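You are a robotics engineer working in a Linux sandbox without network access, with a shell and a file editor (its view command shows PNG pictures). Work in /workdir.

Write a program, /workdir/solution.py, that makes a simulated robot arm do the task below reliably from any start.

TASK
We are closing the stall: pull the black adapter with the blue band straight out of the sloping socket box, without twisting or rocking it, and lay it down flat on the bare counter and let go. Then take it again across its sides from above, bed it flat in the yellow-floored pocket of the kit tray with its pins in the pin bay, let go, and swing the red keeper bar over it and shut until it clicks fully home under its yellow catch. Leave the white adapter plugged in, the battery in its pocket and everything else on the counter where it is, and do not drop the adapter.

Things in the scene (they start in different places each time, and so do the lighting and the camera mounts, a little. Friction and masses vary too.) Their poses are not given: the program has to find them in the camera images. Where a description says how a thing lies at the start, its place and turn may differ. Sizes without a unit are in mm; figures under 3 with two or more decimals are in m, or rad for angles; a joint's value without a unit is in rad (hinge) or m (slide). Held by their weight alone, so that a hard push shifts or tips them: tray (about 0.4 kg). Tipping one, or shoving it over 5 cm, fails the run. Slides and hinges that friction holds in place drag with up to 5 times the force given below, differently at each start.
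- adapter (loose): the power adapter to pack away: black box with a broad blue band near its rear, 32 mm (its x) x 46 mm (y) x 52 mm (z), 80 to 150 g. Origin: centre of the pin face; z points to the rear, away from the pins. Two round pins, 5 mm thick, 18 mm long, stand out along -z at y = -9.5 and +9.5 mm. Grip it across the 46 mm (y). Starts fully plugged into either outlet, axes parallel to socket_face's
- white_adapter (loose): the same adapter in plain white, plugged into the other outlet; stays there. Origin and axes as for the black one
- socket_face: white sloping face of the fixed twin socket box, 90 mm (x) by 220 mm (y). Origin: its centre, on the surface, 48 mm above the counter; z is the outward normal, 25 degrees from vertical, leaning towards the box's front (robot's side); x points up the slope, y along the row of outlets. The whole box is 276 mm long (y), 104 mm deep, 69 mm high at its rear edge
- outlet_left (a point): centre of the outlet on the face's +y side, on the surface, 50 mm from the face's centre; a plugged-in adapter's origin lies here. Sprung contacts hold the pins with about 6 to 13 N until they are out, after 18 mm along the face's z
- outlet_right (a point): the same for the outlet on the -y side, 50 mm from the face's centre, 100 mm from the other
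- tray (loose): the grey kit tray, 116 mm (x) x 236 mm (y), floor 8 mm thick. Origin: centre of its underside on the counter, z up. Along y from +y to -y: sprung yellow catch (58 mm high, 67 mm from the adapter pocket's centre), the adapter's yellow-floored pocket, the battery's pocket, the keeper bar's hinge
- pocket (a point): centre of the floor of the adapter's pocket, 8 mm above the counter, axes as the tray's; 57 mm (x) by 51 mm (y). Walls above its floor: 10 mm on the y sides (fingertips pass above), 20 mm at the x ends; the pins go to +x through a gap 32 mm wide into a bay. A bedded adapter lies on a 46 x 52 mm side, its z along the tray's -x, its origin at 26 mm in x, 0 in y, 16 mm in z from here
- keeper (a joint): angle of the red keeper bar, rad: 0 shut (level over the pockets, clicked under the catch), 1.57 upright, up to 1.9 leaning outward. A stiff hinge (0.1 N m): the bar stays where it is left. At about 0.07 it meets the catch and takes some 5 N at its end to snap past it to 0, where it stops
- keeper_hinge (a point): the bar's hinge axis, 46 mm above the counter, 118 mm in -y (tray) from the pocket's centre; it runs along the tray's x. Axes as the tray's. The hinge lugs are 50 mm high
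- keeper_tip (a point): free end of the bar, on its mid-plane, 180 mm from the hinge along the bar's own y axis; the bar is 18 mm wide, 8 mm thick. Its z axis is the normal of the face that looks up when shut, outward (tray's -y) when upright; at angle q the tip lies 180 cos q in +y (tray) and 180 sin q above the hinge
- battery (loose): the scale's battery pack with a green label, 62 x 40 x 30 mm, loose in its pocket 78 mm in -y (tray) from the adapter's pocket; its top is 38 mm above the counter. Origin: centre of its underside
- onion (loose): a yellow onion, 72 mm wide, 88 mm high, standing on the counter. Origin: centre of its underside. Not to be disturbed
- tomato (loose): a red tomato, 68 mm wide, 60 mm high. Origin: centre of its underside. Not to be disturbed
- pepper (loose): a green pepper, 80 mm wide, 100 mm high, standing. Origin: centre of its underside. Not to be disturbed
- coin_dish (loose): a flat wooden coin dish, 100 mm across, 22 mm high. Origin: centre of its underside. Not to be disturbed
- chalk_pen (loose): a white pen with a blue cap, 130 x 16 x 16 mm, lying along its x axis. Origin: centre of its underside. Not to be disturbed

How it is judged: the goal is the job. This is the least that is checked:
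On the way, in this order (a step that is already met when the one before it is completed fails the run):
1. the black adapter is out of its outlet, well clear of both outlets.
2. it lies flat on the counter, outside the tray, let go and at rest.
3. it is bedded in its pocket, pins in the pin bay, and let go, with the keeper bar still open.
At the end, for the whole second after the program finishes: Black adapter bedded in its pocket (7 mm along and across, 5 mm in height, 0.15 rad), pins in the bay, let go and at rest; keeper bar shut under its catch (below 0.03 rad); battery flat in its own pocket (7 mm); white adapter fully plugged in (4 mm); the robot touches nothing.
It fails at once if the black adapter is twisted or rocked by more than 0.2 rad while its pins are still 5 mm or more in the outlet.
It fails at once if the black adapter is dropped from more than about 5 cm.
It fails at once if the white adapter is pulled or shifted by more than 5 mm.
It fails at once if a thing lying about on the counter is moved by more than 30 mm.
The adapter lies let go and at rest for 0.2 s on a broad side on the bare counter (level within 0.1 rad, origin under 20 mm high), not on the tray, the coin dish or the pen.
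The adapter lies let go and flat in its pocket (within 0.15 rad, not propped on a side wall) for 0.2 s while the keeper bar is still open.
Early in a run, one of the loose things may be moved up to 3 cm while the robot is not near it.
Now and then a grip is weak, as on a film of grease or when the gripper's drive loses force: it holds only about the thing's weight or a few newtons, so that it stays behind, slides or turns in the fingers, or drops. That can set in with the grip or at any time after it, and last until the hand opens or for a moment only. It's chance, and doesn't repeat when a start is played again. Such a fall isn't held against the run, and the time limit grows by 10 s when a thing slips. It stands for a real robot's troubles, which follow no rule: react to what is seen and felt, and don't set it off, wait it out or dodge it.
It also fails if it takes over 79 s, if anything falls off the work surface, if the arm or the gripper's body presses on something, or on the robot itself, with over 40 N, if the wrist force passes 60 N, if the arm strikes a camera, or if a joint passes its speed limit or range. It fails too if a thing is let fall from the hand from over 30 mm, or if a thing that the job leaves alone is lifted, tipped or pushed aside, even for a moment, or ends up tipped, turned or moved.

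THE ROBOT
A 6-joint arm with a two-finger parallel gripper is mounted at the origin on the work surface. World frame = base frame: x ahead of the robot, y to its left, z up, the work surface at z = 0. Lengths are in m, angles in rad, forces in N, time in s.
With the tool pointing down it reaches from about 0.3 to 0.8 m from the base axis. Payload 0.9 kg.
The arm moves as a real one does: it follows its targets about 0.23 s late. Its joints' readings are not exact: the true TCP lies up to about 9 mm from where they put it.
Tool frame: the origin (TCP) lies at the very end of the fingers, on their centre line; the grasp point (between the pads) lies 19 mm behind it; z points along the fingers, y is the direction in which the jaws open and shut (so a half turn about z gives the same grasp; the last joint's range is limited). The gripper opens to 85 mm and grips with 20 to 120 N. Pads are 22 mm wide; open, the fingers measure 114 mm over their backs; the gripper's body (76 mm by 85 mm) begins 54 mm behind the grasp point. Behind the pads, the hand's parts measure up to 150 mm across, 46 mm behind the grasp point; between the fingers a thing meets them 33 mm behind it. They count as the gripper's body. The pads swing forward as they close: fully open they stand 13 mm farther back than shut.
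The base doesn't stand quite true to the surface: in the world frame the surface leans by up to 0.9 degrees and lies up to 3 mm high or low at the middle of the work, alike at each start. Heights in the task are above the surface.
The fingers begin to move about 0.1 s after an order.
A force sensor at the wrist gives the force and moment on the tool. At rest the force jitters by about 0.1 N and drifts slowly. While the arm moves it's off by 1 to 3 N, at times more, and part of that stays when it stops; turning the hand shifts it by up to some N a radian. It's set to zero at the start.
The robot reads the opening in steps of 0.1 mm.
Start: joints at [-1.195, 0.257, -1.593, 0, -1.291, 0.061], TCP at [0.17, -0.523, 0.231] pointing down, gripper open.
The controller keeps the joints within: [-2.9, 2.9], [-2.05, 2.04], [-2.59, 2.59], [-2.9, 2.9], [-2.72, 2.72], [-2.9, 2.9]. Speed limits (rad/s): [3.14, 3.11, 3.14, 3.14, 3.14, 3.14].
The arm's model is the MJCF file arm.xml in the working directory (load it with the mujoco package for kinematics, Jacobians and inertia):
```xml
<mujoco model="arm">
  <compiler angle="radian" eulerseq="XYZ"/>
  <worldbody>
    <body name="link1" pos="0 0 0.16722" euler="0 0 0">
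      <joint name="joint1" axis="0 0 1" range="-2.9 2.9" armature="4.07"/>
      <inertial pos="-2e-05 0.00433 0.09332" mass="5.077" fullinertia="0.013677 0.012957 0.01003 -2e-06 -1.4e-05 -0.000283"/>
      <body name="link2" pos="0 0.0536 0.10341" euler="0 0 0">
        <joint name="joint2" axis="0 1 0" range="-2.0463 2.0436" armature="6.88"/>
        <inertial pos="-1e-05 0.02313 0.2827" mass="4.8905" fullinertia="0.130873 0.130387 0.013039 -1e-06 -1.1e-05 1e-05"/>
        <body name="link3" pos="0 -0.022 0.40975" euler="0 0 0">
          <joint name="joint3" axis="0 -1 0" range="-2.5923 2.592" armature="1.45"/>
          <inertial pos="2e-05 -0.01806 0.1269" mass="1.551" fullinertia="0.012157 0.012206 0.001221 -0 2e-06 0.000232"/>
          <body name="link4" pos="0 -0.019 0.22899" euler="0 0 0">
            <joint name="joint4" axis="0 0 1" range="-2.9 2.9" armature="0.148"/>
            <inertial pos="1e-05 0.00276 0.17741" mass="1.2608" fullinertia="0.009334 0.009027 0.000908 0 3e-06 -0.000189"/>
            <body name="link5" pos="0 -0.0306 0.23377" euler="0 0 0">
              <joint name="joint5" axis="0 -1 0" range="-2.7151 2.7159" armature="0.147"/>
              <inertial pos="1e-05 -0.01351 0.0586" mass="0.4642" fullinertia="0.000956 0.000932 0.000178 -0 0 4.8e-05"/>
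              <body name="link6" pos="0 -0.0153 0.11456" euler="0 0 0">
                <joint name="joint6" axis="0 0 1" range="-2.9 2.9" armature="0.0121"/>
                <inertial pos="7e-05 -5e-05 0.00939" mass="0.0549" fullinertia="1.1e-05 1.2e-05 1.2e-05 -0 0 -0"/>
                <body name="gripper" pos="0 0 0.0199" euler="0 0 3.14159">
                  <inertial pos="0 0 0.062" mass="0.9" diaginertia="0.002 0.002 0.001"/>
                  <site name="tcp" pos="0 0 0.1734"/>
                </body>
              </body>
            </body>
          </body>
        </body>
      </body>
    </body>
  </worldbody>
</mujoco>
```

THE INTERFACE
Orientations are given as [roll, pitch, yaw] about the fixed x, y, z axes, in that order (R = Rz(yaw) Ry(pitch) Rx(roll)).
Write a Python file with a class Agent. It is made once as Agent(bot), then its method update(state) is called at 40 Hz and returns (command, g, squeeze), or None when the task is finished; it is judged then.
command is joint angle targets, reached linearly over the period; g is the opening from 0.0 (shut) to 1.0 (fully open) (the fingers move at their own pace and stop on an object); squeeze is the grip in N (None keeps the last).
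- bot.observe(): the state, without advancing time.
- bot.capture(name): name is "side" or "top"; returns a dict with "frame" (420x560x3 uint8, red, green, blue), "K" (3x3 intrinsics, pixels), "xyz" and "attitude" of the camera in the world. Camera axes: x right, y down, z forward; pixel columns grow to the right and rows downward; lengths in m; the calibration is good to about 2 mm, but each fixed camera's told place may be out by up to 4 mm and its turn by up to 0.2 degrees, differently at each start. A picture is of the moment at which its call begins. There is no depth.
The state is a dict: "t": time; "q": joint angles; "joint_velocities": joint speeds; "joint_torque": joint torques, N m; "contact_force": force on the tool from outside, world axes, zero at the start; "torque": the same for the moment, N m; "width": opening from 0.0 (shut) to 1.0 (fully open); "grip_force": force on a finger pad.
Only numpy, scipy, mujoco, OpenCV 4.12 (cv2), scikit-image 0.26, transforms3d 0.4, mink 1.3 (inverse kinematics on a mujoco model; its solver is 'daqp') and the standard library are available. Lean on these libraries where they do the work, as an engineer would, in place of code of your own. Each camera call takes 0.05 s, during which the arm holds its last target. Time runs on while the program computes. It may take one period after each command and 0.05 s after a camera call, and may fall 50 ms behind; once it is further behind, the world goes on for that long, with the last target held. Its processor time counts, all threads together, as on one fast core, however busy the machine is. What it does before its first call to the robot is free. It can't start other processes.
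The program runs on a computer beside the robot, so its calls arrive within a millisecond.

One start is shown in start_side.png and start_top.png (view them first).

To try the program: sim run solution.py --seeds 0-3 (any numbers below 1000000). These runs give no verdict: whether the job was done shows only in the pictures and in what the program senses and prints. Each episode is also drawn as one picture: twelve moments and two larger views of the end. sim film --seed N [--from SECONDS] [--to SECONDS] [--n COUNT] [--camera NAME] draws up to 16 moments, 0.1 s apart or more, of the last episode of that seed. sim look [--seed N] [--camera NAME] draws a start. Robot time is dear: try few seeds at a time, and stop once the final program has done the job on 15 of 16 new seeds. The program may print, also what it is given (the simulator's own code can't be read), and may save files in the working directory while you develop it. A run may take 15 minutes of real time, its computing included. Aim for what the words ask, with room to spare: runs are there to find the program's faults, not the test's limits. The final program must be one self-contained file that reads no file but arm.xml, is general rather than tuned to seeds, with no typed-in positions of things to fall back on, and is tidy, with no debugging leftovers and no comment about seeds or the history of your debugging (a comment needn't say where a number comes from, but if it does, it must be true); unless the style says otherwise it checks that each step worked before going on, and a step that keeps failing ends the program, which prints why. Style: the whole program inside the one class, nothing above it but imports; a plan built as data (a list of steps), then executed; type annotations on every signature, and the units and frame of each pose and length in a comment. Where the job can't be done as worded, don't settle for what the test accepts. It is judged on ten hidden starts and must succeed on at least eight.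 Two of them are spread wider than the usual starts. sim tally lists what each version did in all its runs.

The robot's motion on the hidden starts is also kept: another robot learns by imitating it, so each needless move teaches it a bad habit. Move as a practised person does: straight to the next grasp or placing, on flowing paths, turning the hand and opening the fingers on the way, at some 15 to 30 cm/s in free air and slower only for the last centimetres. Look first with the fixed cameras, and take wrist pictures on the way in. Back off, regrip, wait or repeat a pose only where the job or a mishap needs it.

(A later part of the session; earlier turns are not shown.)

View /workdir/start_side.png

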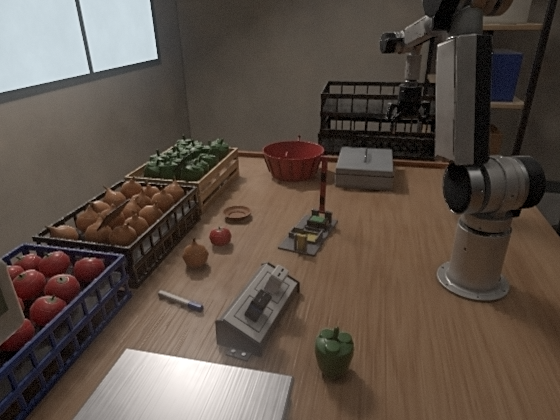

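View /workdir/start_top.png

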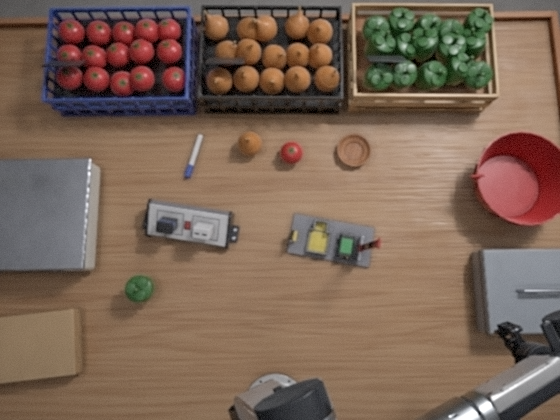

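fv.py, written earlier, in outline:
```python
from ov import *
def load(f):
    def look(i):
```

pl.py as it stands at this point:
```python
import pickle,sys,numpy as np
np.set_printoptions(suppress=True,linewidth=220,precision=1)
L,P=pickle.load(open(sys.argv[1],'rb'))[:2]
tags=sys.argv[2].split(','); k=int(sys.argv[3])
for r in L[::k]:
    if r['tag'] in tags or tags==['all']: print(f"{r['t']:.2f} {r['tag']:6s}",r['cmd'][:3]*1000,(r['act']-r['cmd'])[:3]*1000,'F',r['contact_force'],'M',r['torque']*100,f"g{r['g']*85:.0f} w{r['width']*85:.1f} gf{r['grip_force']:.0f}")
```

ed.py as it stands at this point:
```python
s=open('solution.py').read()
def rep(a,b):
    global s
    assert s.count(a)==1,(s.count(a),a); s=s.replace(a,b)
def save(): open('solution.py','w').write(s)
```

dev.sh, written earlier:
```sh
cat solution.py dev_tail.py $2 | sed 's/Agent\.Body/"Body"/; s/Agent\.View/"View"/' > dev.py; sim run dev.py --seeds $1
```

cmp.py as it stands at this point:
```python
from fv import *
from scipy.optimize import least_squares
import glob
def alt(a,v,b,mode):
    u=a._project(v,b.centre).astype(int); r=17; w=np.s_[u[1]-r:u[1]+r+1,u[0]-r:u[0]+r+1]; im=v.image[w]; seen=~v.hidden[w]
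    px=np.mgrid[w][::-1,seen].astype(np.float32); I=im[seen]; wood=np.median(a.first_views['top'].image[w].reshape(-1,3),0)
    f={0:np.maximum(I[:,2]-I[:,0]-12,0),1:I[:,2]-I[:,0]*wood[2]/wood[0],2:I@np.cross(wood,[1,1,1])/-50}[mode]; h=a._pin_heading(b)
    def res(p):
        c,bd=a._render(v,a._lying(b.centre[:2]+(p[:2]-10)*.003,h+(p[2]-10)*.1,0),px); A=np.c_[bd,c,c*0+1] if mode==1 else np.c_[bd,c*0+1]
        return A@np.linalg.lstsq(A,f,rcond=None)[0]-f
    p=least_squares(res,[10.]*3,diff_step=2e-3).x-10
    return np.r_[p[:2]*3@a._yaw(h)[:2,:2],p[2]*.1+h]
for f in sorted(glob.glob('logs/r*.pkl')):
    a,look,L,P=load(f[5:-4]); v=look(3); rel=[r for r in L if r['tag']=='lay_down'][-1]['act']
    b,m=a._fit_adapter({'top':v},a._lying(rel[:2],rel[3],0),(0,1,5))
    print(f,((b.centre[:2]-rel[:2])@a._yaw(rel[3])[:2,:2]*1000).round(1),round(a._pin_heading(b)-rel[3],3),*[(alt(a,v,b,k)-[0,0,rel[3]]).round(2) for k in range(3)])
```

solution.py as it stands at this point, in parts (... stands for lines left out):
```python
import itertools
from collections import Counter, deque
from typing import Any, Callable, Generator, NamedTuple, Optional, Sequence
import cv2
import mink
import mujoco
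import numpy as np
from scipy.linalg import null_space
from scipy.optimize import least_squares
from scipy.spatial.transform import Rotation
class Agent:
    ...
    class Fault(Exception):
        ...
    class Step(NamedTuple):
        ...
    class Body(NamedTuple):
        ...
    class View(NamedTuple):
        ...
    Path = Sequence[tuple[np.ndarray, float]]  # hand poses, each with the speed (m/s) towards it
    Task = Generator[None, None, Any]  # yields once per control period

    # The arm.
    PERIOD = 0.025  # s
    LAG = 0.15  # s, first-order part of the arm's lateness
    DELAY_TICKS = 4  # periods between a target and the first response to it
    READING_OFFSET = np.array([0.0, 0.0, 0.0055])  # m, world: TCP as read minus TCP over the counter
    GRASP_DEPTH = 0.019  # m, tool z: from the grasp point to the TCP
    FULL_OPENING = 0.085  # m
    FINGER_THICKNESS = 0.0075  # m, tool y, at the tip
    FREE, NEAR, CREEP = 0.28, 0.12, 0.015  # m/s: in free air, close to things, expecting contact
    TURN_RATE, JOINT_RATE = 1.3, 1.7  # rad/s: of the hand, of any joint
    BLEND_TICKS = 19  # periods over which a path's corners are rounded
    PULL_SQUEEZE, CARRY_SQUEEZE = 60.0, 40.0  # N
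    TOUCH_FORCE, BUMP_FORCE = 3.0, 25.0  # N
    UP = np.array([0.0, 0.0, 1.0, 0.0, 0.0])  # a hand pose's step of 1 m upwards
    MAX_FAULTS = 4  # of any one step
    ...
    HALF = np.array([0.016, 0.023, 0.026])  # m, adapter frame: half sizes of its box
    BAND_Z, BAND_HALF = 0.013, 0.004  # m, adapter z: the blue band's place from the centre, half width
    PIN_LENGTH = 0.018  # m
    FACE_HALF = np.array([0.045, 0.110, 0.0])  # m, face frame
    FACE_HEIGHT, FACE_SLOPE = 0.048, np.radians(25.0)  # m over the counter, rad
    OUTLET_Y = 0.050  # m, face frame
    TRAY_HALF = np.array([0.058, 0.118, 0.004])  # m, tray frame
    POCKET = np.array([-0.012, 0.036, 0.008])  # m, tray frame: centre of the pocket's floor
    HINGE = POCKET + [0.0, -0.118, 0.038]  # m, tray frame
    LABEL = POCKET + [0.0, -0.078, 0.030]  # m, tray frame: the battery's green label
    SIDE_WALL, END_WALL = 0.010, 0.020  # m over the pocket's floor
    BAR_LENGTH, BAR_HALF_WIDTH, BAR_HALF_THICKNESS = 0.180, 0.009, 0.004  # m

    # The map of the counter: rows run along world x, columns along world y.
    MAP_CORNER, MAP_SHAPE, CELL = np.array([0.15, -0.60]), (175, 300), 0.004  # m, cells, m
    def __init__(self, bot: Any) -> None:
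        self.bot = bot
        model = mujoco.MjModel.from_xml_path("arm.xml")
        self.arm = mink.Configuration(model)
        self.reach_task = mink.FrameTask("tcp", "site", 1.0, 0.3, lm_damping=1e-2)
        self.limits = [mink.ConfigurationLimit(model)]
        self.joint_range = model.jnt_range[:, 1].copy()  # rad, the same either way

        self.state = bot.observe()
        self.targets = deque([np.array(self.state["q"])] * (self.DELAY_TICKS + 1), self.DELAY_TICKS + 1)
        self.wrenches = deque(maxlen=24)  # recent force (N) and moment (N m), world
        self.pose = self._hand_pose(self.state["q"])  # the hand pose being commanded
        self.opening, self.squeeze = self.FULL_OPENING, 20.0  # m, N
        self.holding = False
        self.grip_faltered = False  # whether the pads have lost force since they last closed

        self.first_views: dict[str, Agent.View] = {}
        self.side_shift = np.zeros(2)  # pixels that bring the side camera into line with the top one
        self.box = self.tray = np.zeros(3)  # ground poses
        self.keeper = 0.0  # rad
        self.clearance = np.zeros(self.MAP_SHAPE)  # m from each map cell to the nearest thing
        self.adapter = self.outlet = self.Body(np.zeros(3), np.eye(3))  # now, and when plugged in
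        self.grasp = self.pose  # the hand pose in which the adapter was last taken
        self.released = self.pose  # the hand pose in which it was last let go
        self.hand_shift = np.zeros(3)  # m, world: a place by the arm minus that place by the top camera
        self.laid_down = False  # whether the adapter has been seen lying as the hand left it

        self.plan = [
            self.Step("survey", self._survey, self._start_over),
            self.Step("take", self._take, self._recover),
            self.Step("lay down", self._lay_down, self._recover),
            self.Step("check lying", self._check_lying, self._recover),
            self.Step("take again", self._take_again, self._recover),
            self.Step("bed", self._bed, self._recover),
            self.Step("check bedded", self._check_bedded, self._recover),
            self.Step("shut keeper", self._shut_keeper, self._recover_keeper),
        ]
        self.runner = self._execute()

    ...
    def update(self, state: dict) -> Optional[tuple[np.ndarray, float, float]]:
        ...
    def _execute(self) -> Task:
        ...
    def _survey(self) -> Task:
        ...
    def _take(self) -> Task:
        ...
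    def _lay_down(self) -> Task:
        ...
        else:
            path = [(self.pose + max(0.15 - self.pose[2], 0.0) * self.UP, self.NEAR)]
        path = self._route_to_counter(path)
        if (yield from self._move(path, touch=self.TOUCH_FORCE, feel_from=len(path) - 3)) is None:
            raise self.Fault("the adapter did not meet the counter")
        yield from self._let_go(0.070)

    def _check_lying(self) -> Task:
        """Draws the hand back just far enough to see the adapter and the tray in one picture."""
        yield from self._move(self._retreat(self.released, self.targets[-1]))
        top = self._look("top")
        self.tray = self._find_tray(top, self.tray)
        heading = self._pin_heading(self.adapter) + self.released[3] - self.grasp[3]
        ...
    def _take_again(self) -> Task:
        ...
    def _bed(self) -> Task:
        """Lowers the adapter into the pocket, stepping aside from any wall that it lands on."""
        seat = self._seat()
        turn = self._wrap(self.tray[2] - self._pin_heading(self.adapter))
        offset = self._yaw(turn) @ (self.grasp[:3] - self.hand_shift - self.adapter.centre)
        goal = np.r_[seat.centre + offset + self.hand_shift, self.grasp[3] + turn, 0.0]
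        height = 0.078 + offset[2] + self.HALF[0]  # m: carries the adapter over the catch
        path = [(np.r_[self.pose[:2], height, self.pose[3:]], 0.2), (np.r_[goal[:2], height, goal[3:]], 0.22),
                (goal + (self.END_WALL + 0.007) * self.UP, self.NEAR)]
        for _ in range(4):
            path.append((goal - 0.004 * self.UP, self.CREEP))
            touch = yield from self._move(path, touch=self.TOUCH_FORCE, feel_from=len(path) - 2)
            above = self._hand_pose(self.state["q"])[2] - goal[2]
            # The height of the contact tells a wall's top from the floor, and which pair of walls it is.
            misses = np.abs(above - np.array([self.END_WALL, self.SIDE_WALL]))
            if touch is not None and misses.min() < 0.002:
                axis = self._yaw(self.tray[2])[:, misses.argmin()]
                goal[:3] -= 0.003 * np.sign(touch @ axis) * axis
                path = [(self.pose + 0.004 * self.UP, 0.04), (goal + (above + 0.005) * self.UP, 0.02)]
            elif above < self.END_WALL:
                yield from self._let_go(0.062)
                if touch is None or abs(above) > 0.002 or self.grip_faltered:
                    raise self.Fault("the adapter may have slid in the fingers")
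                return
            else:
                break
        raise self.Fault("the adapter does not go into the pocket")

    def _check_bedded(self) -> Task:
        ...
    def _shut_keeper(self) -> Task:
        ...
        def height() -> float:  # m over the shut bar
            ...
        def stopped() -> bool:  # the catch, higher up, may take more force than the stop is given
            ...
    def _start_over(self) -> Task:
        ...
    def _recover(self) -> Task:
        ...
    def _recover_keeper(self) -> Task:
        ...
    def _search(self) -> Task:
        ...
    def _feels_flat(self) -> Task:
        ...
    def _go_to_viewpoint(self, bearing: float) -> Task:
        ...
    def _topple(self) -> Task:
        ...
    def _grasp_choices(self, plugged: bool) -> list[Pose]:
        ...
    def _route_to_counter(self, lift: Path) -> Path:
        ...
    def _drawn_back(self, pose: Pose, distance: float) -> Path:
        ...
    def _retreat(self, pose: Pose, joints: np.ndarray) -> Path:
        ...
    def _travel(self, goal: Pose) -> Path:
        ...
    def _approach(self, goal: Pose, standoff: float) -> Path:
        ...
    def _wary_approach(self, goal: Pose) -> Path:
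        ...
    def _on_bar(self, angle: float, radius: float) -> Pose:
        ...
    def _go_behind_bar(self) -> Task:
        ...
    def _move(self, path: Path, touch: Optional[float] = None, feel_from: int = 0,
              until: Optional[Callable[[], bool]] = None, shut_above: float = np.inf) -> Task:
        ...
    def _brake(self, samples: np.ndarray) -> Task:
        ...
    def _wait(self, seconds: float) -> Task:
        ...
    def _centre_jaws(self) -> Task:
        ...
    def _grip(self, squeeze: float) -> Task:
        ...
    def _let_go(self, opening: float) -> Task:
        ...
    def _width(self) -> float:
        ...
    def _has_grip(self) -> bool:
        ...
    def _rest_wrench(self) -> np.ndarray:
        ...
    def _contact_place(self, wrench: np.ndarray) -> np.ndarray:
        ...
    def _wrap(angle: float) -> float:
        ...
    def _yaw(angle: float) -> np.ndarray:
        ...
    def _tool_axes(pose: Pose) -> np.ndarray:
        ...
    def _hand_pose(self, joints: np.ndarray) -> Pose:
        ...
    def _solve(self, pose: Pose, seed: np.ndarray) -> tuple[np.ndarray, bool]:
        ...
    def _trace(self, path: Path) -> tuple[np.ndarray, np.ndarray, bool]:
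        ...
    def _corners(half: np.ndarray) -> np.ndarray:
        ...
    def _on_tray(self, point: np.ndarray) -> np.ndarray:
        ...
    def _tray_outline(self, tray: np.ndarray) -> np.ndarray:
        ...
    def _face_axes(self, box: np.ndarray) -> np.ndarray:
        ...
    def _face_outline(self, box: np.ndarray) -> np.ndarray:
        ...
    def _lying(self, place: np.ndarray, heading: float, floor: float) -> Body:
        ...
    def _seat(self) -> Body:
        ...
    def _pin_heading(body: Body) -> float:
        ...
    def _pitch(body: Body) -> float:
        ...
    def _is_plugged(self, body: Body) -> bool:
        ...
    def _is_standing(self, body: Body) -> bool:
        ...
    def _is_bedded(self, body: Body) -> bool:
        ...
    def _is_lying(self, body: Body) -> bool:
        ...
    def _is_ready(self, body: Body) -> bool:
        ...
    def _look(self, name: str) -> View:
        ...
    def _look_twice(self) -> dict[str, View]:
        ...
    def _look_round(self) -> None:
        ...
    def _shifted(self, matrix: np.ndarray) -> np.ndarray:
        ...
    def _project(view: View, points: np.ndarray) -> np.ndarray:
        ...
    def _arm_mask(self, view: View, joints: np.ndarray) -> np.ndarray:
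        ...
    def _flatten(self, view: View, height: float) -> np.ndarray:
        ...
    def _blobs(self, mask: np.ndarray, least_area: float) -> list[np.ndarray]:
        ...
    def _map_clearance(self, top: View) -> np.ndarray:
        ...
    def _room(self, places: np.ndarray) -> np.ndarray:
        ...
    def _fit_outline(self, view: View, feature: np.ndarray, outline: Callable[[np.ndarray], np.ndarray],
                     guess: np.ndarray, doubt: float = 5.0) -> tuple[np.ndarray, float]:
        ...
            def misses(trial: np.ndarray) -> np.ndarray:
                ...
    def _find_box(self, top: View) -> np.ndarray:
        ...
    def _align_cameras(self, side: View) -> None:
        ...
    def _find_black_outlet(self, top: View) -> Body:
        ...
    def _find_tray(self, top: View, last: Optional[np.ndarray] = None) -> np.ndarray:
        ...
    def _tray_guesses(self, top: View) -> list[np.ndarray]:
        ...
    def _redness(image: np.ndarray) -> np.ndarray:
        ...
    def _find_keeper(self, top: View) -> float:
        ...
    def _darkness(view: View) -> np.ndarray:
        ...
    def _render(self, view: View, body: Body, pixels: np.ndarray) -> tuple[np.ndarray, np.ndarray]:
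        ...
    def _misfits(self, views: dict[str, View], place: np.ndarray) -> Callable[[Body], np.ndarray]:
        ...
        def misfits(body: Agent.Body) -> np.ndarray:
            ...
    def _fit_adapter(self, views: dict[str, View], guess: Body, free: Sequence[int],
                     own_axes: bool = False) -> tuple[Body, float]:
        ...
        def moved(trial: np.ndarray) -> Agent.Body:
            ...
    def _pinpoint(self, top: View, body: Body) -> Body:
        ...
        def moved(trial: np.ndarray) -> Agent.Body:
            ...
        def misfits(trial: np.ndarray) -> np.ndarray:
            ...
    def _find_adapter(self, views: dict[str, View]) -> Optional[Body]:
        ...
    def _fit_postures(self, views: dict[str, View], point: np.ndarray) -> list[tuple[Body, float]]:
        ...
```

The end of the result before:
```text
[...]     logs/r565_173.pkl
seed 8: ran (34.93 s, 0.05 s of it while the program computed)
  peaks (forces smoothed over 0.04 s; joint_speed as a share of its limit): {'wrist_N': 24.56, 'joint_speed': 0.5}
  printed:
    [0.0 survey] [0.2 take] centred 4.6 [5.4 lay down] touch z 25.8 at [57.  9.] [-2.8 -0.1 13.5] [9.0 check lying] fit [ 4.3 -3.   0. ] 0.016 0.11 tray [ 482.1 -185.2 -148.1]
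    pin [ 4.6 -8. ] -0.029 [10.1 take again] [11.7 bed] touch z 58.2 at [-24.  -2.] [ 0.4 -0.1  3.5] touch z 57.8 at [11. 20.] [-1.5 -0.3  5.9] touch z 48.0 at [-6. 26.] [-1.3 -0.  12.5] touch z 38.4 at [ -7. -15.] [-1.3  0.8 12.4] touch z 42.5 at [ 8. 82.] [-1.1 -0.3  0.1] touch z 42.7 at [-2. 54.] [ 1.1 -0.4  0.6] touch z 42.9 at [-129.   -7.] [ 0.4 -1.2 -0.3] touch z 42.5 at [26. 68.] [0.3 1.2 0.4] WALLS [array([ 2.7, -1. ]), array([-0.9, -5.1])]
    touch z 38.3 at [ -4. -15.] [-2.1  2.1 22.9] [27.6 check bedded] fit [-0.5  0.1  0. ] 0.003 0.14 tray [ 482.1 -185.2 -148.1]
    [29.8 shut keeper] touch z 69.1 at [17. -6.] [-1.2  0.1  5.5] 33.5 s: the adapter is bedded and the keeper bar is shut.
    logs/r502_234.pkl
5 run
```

```bash
cd /workdir; python - <<'E'
from fv import *
import glob
for f in sorted(glob.glob('logs/r*.pkl')):
    L,P=pickle.load(open(f,'rb')); B=[r for r in L if r['tag']=='bed']; k=np.argmax([r['act'][2] for r in B[:100]]); B=B[k:]
    print(f,[ (next(r['act']-r['cmd'] for r in B if r['act'][2]<z)[:2]*1000).round(1) for z in(.068,.064,.061,.059,.056,.049)], 'mingf',[(t,round(min(r['grip_force'] for r in L if r['tag']==t and r['g']==0 ))) for t in('lay_down','bed')])
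R=[]
for f in('r502_234','r469_296'):
    a,look,L,P=load(f); v=look(3); rel=[r for r in L if r['tag']=='check_lying'][0]['act']
    b,m=a._fit_adapter({'top':v},a._lying(rel[:2],rel[3],0),(0,1,5)); b=a._pinpoint(v,b)
    u=a._project(v,b.centre).astype(int); r=26; w=np.s_[u[1]-r:u[1]+r,u[0]-r:u[0]+r]; wood=np.median(a.first_views['top'].image[w],axis=(0,1)); im=v.image[w]
    f1=im[...,2]-im[...,0]*wood[2]/wood[0]; f2=im@np.cross(wood,[1,1,1])/-50
    R.append(np.hstack([tile(a,'top',v,b)]+[cv2.resize(np.dstack([x*2+80]*3).clip(0,255).astype(np.uint8),None,fx=5,fy=5,interpolation=0) for x in(f1,f2)]))
cv2.imwrite('m.png',np.vstack(R)[...,::-1])
E
python pl.py logs/r469_296.pkl bed 3 | sed -n 25,56p
```

View /workdir/m.png

```text
logs/r447_291.pkl [array([-0.2, -0.7]), array([-0.9, -0.4]), array([ 0.1, -0.2]), array([ 0.3, -0. ]), array([-0.1,  0.1]), array([0. , 0.1])] mingf [('lay_down', 61), ('bed', 43)]
logs/r449_305.pkl [array([-0.8, -0.5]), array([-1.1, -0.3]), array([ 0.4, -0.3]), array([ 0.2, -0. ]), array([-0.1,  0.1]), array([0. , 0.1])] mingf [('lay_down', 62), ('bed', 41)]
logs/r465_214.pkl [array([-0.6, -0.6]), array([-0.9, -0.4]), array([0.5, 0. ]), array([0.3, 0.1]), array([0.2, 0. ]), array([0.1, 0.1])] mingf [('lay_down', 49), ('bed', 11)]
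logs/r469_296.pkl [array([-1.2, -0.6]), array([-0.9, -0.4]), array([0.5, 0. ]), array([0.2, 0.1]), array([-0.1,  0.1]), array([0. , 0.1])] mingf [('lay_down', 9), ('bed', 20)]
logs/r502_234.pkl [array([-0.3, -0.7]), array([-1. , -0.6]), array([ 0.4, -0.2]), array([ 0.2, -0.1]), array([-0.1,  0.3]), array([0. , 0.2])] mingf [('lay_down', 61), ('bed', 41)]
logs/r502_324.pkl [array([-0.3, -0.7]), array([-0.9, -0.6]), array([ 0.4, -0.2]), array([ 0.3, -0. ]), array([-0.1,  0. ]), array([0., 0.])] mingf [('lay_down', 60), ('bed', 41)]
logs/r528_166.pkl [array([-0.9, -0.7]), array([-1.1, -0.4]), array([ 0.5, -0.1]), array([0.2, 0. ]), array([0.1, 0.1]), array([0.1, 0.1])] mingf [('lay_down', 63), ('bed', 42)]
logs/r565_173.pkl [array([-0.8, -0.5]), array([-1. , -0.2]), array([ 0.4, -0.2]), array([ 0.3, -0. ]), array([-0.1,  0.1]), array([0. , 0.1])] mingf [('lay_down', 61), ('bed', 42)]
logs/r630_135.pkl [array([-0.2, -0.7]), array([-0.9, -0.5]), array([ 0.1, -0.4]), array([0.2, 0. ]), array([-0.1,  0.1]), array([0. , 0.1])] mingf [('lay_down', 61), ('bed', 41)]
13.82 bed    [ 438.4 -108.7   64.4] [-1.  -0.6  4.5] F [-3.4 -0.7 -0.9] M [ 0.1 13.3 -7.6] g0 w45.4 gf21
13.90 bed    [ 438.4 -108.7   62.5] [-1.1 -0.5  1.9] F [-4.2 -0.7 -1. ] M [-1.6 12.1 -6.5] g0 w45.4 gf21
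13.97 bed    [ 438.4 -108.7   61.3] [-0.3 -0.2  1.2] F [-4.3 -0.2 -1.5] M [-0.2 11.  -8. ] g0 w45.4 gf21
14.05 bed    [ 438.4 -108.7   60.2] [ 0.4 -0.1  1.5] F [-3.8 -0.4 -0.8] M [-0.8 11.6 -7.4] g0 w45.4 gf21
14.12 bed    [ 438.4 -108.7   59.1] [0.5 0.  1.9] F [-3.9 -0.2 -0.5] M [-0.8 10.8 -7.4] g0 w45.4 gf21
14.20 bed    [ 438.4 -108.7   57.9] [0.3 0.1 1.9] F [-3.8 -0.1 -0.4] M [-0.3 11.2 -7.8] g0 w45.4 gf21
14.28 bed    [ 438.4 -108.7   56.8] [0.1 0.1 1.6] F [-4.  -0.7 -0.6] M [-0.3 11.4 -7.2] g0 w45.4 gf21
14.35 bed    [ 438.4 -108.7   55.7] [-0.1  0.1  1.4] F [-3.8 -0.3 -0.5] M [ 0.4 10.5 -7.2] g0 w45.4 gf21
14.43 bed    [ 438.4 -108.7   54.6] [-0.1  0.1  1.4] F [-4.5 -0.2 -0.4] M [-1.1 12.8 -7. ] g0 w45.4 gf21
14.50 bed    [ 438.4 -108.7   53.4] [0.  0.1 1.5] F [-3.8 -0.5 -0.6] M [-1.1 11.9 -7.9] g0 w45.4 gf21
14.57 bed    [ 438.4 -108.7   52.3] [0.  0.1 1.5] F [-4.2 -0.6 -0.5] M [-1.7 12.7 -8.1] g0 w45.4 gf21
14.65 bed    [ 438.4 -108.7   51.2] [0.1 0.1 1.5] F [-3.8 -0.6 -0.4] M [-1.8 11.7 -6.4] g0 w45.4 gf21
14.72 bed    [ 438.4 -108.7   50.1] [0.  0.1 1.5] F [-3.8 -0.4 -0.2] M [-1.8 12.3 -6.9] g0 w45.4 gf21
14.80 bed    [ 438.4 -108.7   48.9] [0.  0.1 1.5] F [-3.9 -0.4 -0.5] M [-1.  11.6 -6.5] g0 w45.4 gf21
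14.88 bed    [ 438.4 -108.7   47.8] [0.  0.1 1.5] F [-3.9 -0.2 -0.4] M [-0.3 12.8 -9.2] g0 w45.4 gf21
14.95 bed    [ 438.4 -108.7   46.7] [0.  0.1 1.5] F [-4.1 -0.5 -0.7] M [-0.5 12.6 -7.9] g0 w45.4 gf21
15.03 bed    [ 438.4 -108.7   45.6] [0.  0.1 1.5] F [-4.3 -0.6 -0.4] M [-1.5 10.9 -6.3] g0 w45.4 gf21
15.10 bed    [ 438.4 -108.7   44.4] [0.  0.1 1.5] F [-3.7 -0.1 -0.7] M [-0.3 11.  -7.2] g0 w45.4 gf21
15.18 bed    [ 438.4 -108.7   43.3] [0.  0.1 1.5] F [-3.9 -0.3 -0.8] M [-1.  11.8 -5.9] g0 w45.4 gf21
15.25 bed    [ 438.4 -108.7   42.2] [0.  0.1 1.5] F [-3.6 -0.2 -0.6] M [-1.6 12.1 -7.5] g0 w45.4 gf21
15.32 bed    [ 438.4 -108.7   41.1] [0.  0.1 1.5] F [-3.9 -0.4 -0.8] M [-1.5 10.8 -5.9] g0 w45.4 gf21
15.40 bed    [ 438.4 -108.7   39.9] [0.  0.1 1.5] F [-3.4  0.1 -0.9] M [-0.8 10.6 -7.3] g0 w45.4 gf21
15.47 bed    [ 438.4 -108.7   38.8] [0.  0.1 1.5] F [-4.2 -0.2 -0.9] M [ 0.3 10.5 -7.2] g0 w45.4 gf21
15.55 bed    [ 438.4 -108.7   37.7] [0.  0.1 1.5] F [-4.  -0.4 -1.1] M [-0.8 12.5 -7.2] g0 w45.4 gf21
15.62 bed    [ 438.4 -108.7   36.6] [0.  0.1 1.5] F [-3.9 -0.2 -0.5] M [-1.3 11.7 -7.1] g0 w45.4 gf21
15.70 bed    [ 438.4 -108.7   35.5] [0.2 0.1 1.6] F [-4.   0.7  2.5] M [ 0.6 17.5 -8. ] g0 w45.4 gf20
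15.78 bed    [ 438.4 -108.7   34.7] [0.4 0.  1.5] F [-3.6 -0.4  2.5] M [-8.1 13.6 -8.2] g0 w45.4 gf21
22.95 bed    [479.9  49.9  30.1] [-0.  -0.  -0.3] F [-3.7  0.9 12.5] M [19.3  8.8 -7.8] g0 w44.9 gf44
23.02 bed    [479.9  49.9  31.2] [-0.  -0.  -1.4] F [-3.8  0.8 12.3] M [18.9  9.3 -8.3] g0 w44.9 gf44
23.10 bed    [479.9  49.9  35.1] [-0.  -0.  -5.4] F [-2.4  0.6  6.6] M [ 15.7 -13.8  -7.8] g0 w44.9 gf43
23.18 bed    [479.9  49.9  43.4] [ -1.5  -0.3 -12.5] F [-4.5 -1.2 -2.2] M [-1.5 13.  -7.2] g0 w44.9 gf42
23.25 bed    [479.9  49.9  55.6] [ -3.2  -0.6 -19.1] F [-4.3 -0.5 -2.5] M [-1.4 15.8 -7.9] g0 w44.9 gf42
```

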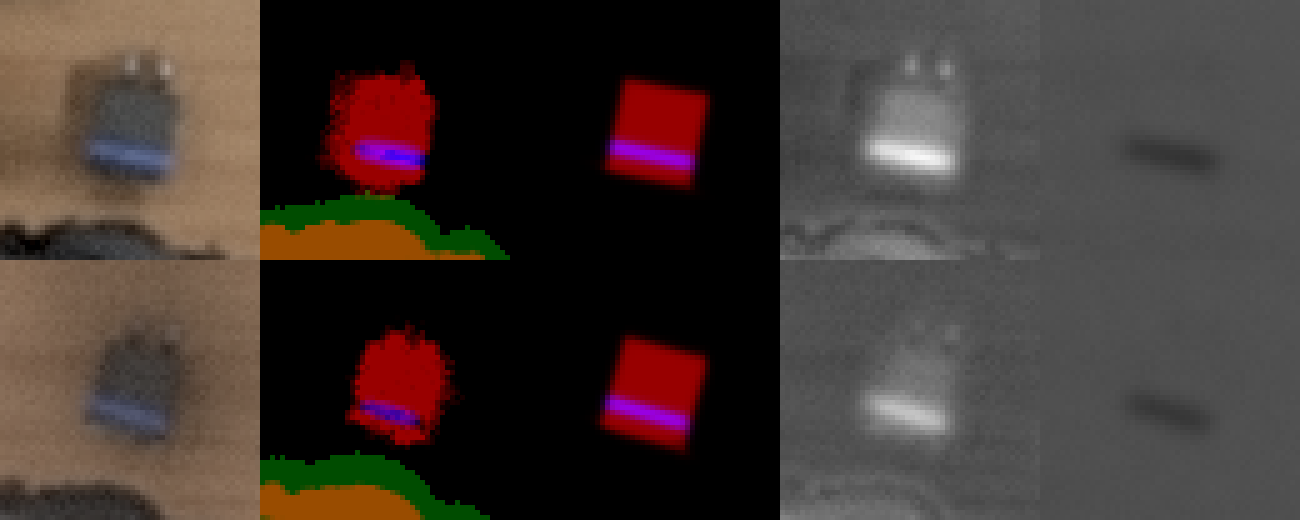

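```bash
cd /workdir; cat > cmp2.py <<'E'
exec(open('cmp.py').read().split("for f in sorted")[0])
for f,k,w in(('r630_135',3,(1.25,.15)),('r528_166',3,(.85,-.7)),('r469_296',4,(-1.2,-1.45)),('r565_173',3,(.85,-.85)),('r502_234',3,(.85,-3))):
    a,look,L,P=load(f); v=look(k); t=P[k][2]['t']; rel=[r for r in L if r['tag']=='lay_down' and r['t']<t][-1]['act']
    b,m=a._fit_adapter({'top':v},a._lying(rel[:2],rel[3],0),(0,1,5)); b=a._pinpoint(v,b)
    print(f,w,*[np.r_[alt(a,v,b,k)[:2]+w,(alt(a,v,b,k)[2]-rel[3])*1000].round(1) for k in range(3)],round(a._pin_heading(b)-rel[3],3))
E
python cmp2.py
```

```text
r630_135 (1.25, 0.15) [  1.9   0.1 -23. ] [ 1.3  0.2 17.2] [  1.1  -0.2 -28.3] 0.016
r528_166 (0.85, -0.7) [  0.9  -1.9 -19.7] [ 0.8 -0.7 -5.7] [  0.7  -1.2 -13.4] -0.006
r469_296 (-1.2, -1.45) [ -1.   -2.9 -13. ] [-1.2 -1.4 -6.1] [-1.2 -1.4  4.4] -0.006
r565_173 (0.85, -0.85) [ 0.3 -0.  -7.1] [ 0.8 -0.9  1. ] [ 0.1 -0.3 -1.1] 0.001
r502_234 (0.85, -3) [  0.7  -2.2 -16.4] [  0.9  -3.  -27.9] [  0.3  -3.1 -13.6] -0.027
```

```bash
cd /workdir; python - <<'E'
from ed import *
rep("np.array([0.0, 0.0, 0.0055])","np.array([0.0, 0.003, 0.0055])")
rep("np.array([-0.012, 0.036, 0.008])","np.array([-0.0115, 0.035, 0.008])")
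rep("goal[:3] -= 0.003 * np.sign","goal[:3] -= 0.0025 * np.sign")
save()
E
cat > inj.py <<'E'
    def fault(s,r):
        key=int(s.box[0]*1000)%len(CASES) if s.box[0] else None
        if key is None: return r
        tag,t=CASES[key]
        if not hasattr(s,'ti') and s.tag==tag and s.state['t']-s.t0>t: s.ti=s.state['t']; print('INJECT',tag,t,s.pose)
        if hasattr(s,'ti') and s.state['t']-s.ti<(.45 if t>0 else 1.): return r[0],.62,r[2]
        return r
E
mk(){ (cat inj.py; echo "CASES=$1") > inj_.py; }
mk "[('lay_down',0.)]"; sh dev.sh 9 inj_.py | grep -v drawn
mk "[('lay_down',1.2)]"; sh dev.sh 10 inj_.py | grep -v drawn
mk "[('lay_down',1.9)]"; sh dev.sh 11 inj_.py | grep -v drawn
mk "[('bed',1.0)]"; sh dev.sh 12 inj_.py | grep -v drawn
```

```text
seed 9: ran (28.27 s, 0.23 s of it while the program computed)
  peaks (forces smoothed over 0.04 s; joint_speed as a share of its limit): {'wrist_N': 15.31, 'joint_speed': 0.58}
  printed:
    [0.0 survey] [0.1 take] centred 1.4 [5.5 lay down] INJECT lay_down 0.0 [ 0.582  0.221  0.078  0.164 -0.624]
    7.0 s, lay down: the adapter slipped out of the fingers
    [7.0 recover] fit [ 0.7  0.2 -1.5] 0.0 0.14 tray [ 612.9 -138.6 -115.5]
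    [7.2 take] centred 0.0 [10.0 lay down] touch z 29.4 at [68. 40.] [-1.2 -1.   6.1] [13.5 check lying] fit [ 6.6 -3.6  0. ] -0.007 0.11 tray [ 612.7 -138.2 -112.6]
    pin [6.2 1.1] 0.011 [14.8 take again] [16.5 bed] touch z 38.0 at [-17.  14.] [-0.   0.1  4. ] [20.6 check bedded] fit [-1.4 -0.2  0. ] -0.005 0.13 tray [ 612.7 -138.2 -112.6]
    [22.9 shut keeper] touch z 69.1 at [ 10. -44.] [ 0.  -0.5  3.2] 26.9 s: the adapter is bedded and the keeper bar is shut.
    logs/r596_171.pkl
1 run
seed 10: ran (57.67 s, 4.84 s of it while the program computed)
  peaks (forces smoothed over 0.04 s; joint_speed as a share of its limit): {'wrist_N': 22.47, 'joint_speed': 0.54}
  printed:
    [0.0 survey] [0.1 take] centred 6.8 [5.1 lay down] INJECT lay_down 1.2 [ 0.478  0.183  0.148 -0.214 -0.497]
    7.2 s, lay down: the adapter slipped out of the fingers
    [7.2 recover] fit [ 2.5  0.  -5.4] 0.0 0.48 tray [ 471.2 -133.6 -218.3]
    fit [ 2.5  0.  -5.4] 0.0 0.48 tray [ 471.5 -133.5 -217. ]
    found (array([0.34 , 0.148, 0.026]), 'up', array([ 0.,  0., -1.]), 'head', 0.07) 1.04
    touch z 63.9 at [-7. -5.] [ 2.7 -1.7 16.9] fit [ 2.5  0.  -5.4] 0.0 0.48 tray [ 471.3 -133.6 -216.6]
    found (array([0.338, 0.149, 0.026]), 'up', array([ 0.,  0., -1.]), 'head', 0.07) 0.6
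    [13.8 take] 13.8 s, take: the adapter is out of reach
    [13.8 recover] fit [ 2.5  0.  -5.4] 0.0 0.48 tray [ 471.3 -133.4 -217.2]
    found (array([0.338, 0.149, 0.026]), 'up', array([ 0.,  0., -1.]), 'head', 0.07) 0.54
    touch z 63.5 at [-16.  -5.] [ 3.7 -0.7 23.1] fit [ 2.5  0.  -5.4] 0.0 0.48 tray [ 471.2 -133.7 -218.3]
    found (array([0.337, 0.148, 0.026]), 'up', array([ 0.,  0., -1.]), 'head', 0.07) 0.69
    [19.5 take] 19.5 s, take: the adapter is out of reach
    [19.5 recover] fit [ 2.5  0.  -5.4] 0.0 0.48 tray [ 471.3 -133.6 -216. ]
    found (array([0.337, 0.147, 0.026]), 'up', array([ 0.,  0., -1.]), 'head', -3.08) 0.51
    touch z 64.0 at [8. 8.] [ 0.4 -0.8 10. ] fit [ 2.5  0.  -5.4] 0.0 0.48 tray [ 471.4 -133.5 -216.9]
    found (array([0.336, 0.149, 0.026]), 'up', array([ 0.,  0., -1.]), 'head', 0.07) 0.61
    [25.2 take] 25.2 s, take: the adapter is out of reach
    [25.2 recover] fit [ 2.5  0.  -5.4] 0.0 0.48 tray [ 471.4 -133.6 -218.4]
    found (array([0.336, 0.149, 0.026]), 'up', array([ 0.,  0., -1.]), 'head', 0.07) 0.5
    touch z 63.4 at [-13.  -1.] [ 3.6 -2.4 19.3] fit [ 2.5  0.  -5.4] 0.0 0.48 tray [ 471.2 -133.7 -217.6]
    found (array([0.334, 0.148, 0.026]), 'up', array([ 0.,  0., -1.]), 'head', -3.07) 0.53
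    [30.8 take] [35.0 lay down] touch z 31.4 at [-83.  43.] [ 0.2 -0.1  5.8] [40.2 check lying] fit [0.1 0.1 0. ] -0.01 0.95 tray [ 471.1 -133.6 -217.5]
    pin [-14.    1.5] -3.135 45.3 s, check lying: the adapter does not lie as it was put down
    [45.3 recover] fit [ 2.5  0.  -5.4] 0.0 0.48 tray [ 471.2 -133.2 -218.3]
    found (array([0.372, 0.05 , 0.023]), 'up', array([0., 1., 0.]), 'head', 0.34) 0.23
    fit [ 2.5  0.  -5.4] 0.0 0.48 tray [ 471.4 -133.7 -215.5]
    found (array([ 0.455, -0.158,  0.034]), 'up', array([-0.,  0., -1.]), 'head', -3.01) 0.48
    [52.9 take] touch z 46.1 at [-156.  -94.] [ 1.9 -0.   6.2] 56.3 s, take: the fingers shut to 0 mm, not on the adapter's sides
    Giving up: 'take' keeps failing.
    logs/r545_244.pkl
1 run
seed 11: ran (32.37 s, 0.37 s of it while the program computed)
  peaks (forces smoothed over 0.04 s; joint_speed as a share of its limit): {'wrist_N': 23.81, 'joint_speed': 0.48}
  printed:
    [0.0 survey] [0.1 take] centred 0.0 [5.1 lay down] INJECT lay_down 1.9 [ 0.442 -0.038  0.129  0.014  0.13 ]
    7.9 s, lay down: the adapter slipped out of the fingers
    [7.9 recover] fit [ 2.8 -1.1 -6.5] 0.0 0.48 tray [ 565.9 -246.4  104.6]
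    fit [ 2.8 -1.1 -6.5] 0.0 0.48 tray [ 566.  -246.4  102.7]
    pin [258.8 402. ] 0.312 found (array([ 0.386, -0.099,  0.016]), 'up', array([1., 0., 0.]), 'head', -0.94) 0.45
    [9.8 take] [13.6 lay down] touch z 25.3 at [ -9. -16.] [-1.2  1.7 10.4] [18.1 check lying] fit [-4.6  4.6  0. ] 0.004 0.11 tray [ 565.9 -246.5  103.6]
    pin [-5.1 -0.6] -0.022 [19.5 take again] [21.3 bed] touch z 38.1 at [ -4. -10.] [-2.1  1.5 10.3] [25.0 check bedded] fit [0.4 0.6 0. ] 0.019 0.11 tray [ 565.9 -246.5  103.6]
    [27.3 shut keeper] touch z 69.3 at [ 38. -38.] [-0.6 -1.2  2.7] 31.0 s: the adapter is bedded and the keeper bar is shut.
    logs/r534_138.pkl
1 run
seed 12: ran (60.89 s, 0.82 s of it while the program computed)
  peaks (forces smoothed over 0.04 s; joint_speed as a share of its limit): {'wrist_N': 27.26, 'joint_speed': 0.53}
  printed:
    [0.0 survey] [0.1 take] centred 0.0 [5.2 lay down] touch z 26.9 at [ 49. -10.] [-3.1  0.9 14. ] [9.0 check lying] fit [0.4 5.3 0. ] -0.011 0.1 tray [ 434.5 -303.4  -21.1]
    pin [0.8 0.6] -0.036 [10.1 take again] [11.8 bed] INJECT bed 1.0 [ 0.45  -0.158  0.108 -0.031  0.   ]
    13.7 s, bed: the adapter slipped out of the fingers
    [13.7 recover] fit [ 2.2 -0.4 -4.9] 0.0 0.47 tray [ 434.5 -303.3  -22.8]
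    found (array([ 0.452, -0.105,  0.023]), 'up', array([0., 1., 0.]), 'head', -2.04) 0.17
    fit [ 2.3 -0.4 -4.9] 0.0 0.47 tray [ 434.4 -303.5  -21.8]
    found (array([ 0.452, -0.105,  0.023]), 'up', array([0., 1., 0.]), 'head', 1.01) 0.17
    [20.2 take] touch z 29.6 at [ 39. -42.] [ 0.1 -0.5  4.7] [23.7 lay down] touch z 31.1 at [  5. -14.] [-1.1  0.5  7.2] [27.7 check lying] fit [-8.  -1.9  0. ] -1.448 0.13 tray [ 434.4 -303.4  -21.5]
    pin [-1.9 -1.7] -1.467 28.9 s, check lying: the adapter does not lie as it was put down
    [28.9 recover] fit [ 2.2 -0.4 -4.9] 0.0 0.47 tray [ 434.4 -303.5  -20.5]
    found (array([ 0.466, -0.071,  0.023]), 'up', array([0., 1., 0.]), 'head', 0.13) 0.33
    fit [ 2.2 -0.4 -4.9] 0.0 0.47 tray [ 434.5 -303.5  -21.4]
    found (array([ 0.466, -0.071,  0.023]), 'up', array([0., 1., 0.]), 'head', -3.01) 0.14
    [35.8 take] 39.5 s, take: the fingers shut to 60 mm, not on the adapter's sides
    [39.5 recover] fit [ 2.2 -0.4 -4.9] 0.0 0.47 tray [ 434.5 -303.4  -21. ]
    found (array([0.215, 0.105, 0.026]), 'up', array([ 0.,  0., -1.]), 'head', -0.06) 0.27
    fit [ 2.2 -0.4 -4.9] 0.0 0.48 tray [ 434.5 -303.4  -20.9]
    found None 0.03
    fit [ 2.2 -0.4 -4.9] 0.0 0.47 tray [ 434.5 -303.3  -22.4]
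    found None 0.04
    fit [ 2.2 -0.4 -4.9] 0.0 0.47 tray [ 434.4 -303.3  -21.4]
    found None 0.03
    51.1 s, take: the adapter is nowhere to be seen
    [51.1 recover] fit [ 2.2 -0.4 -4.9] 0.0 0.47 tray [ 434.5 -303.4  -21.4]
    found None 0.03
    fit [ 2.2 -0.4 -4.9] 0.0 0.47 tray [ 434.4 -303.2  -21.9]
    found None 0.03
    fit [ 2.2 -0.4 -4.9] 0.0 0.47 tray [ 434.5 -303.3  -21.2]
    found None 0.03
    55.3 s, take: the adapter is nowhere to be seen
    [55.3 recover] fit [ 2.2 -0.4 -4.9] 0.0 0.47 tray [ 434.5 -303.7  -21.6]
    found None 0.03
    fit [ 2.2 -0.4 -4.9] 0.0 0.47 tray [ 434.4 -303.4  -21.1]
    found None 0.03
    fit [ 2.2 -0.4 -4.9] 0.0 0.47 tray [ 434.6 -303.4  -21.4]
    found None 0.06
    59.4 s, take: the adapter is nowhere to be seen
    Giving up: 'take' keeps failing.
    logs/r516_301.pkl
1 run
```

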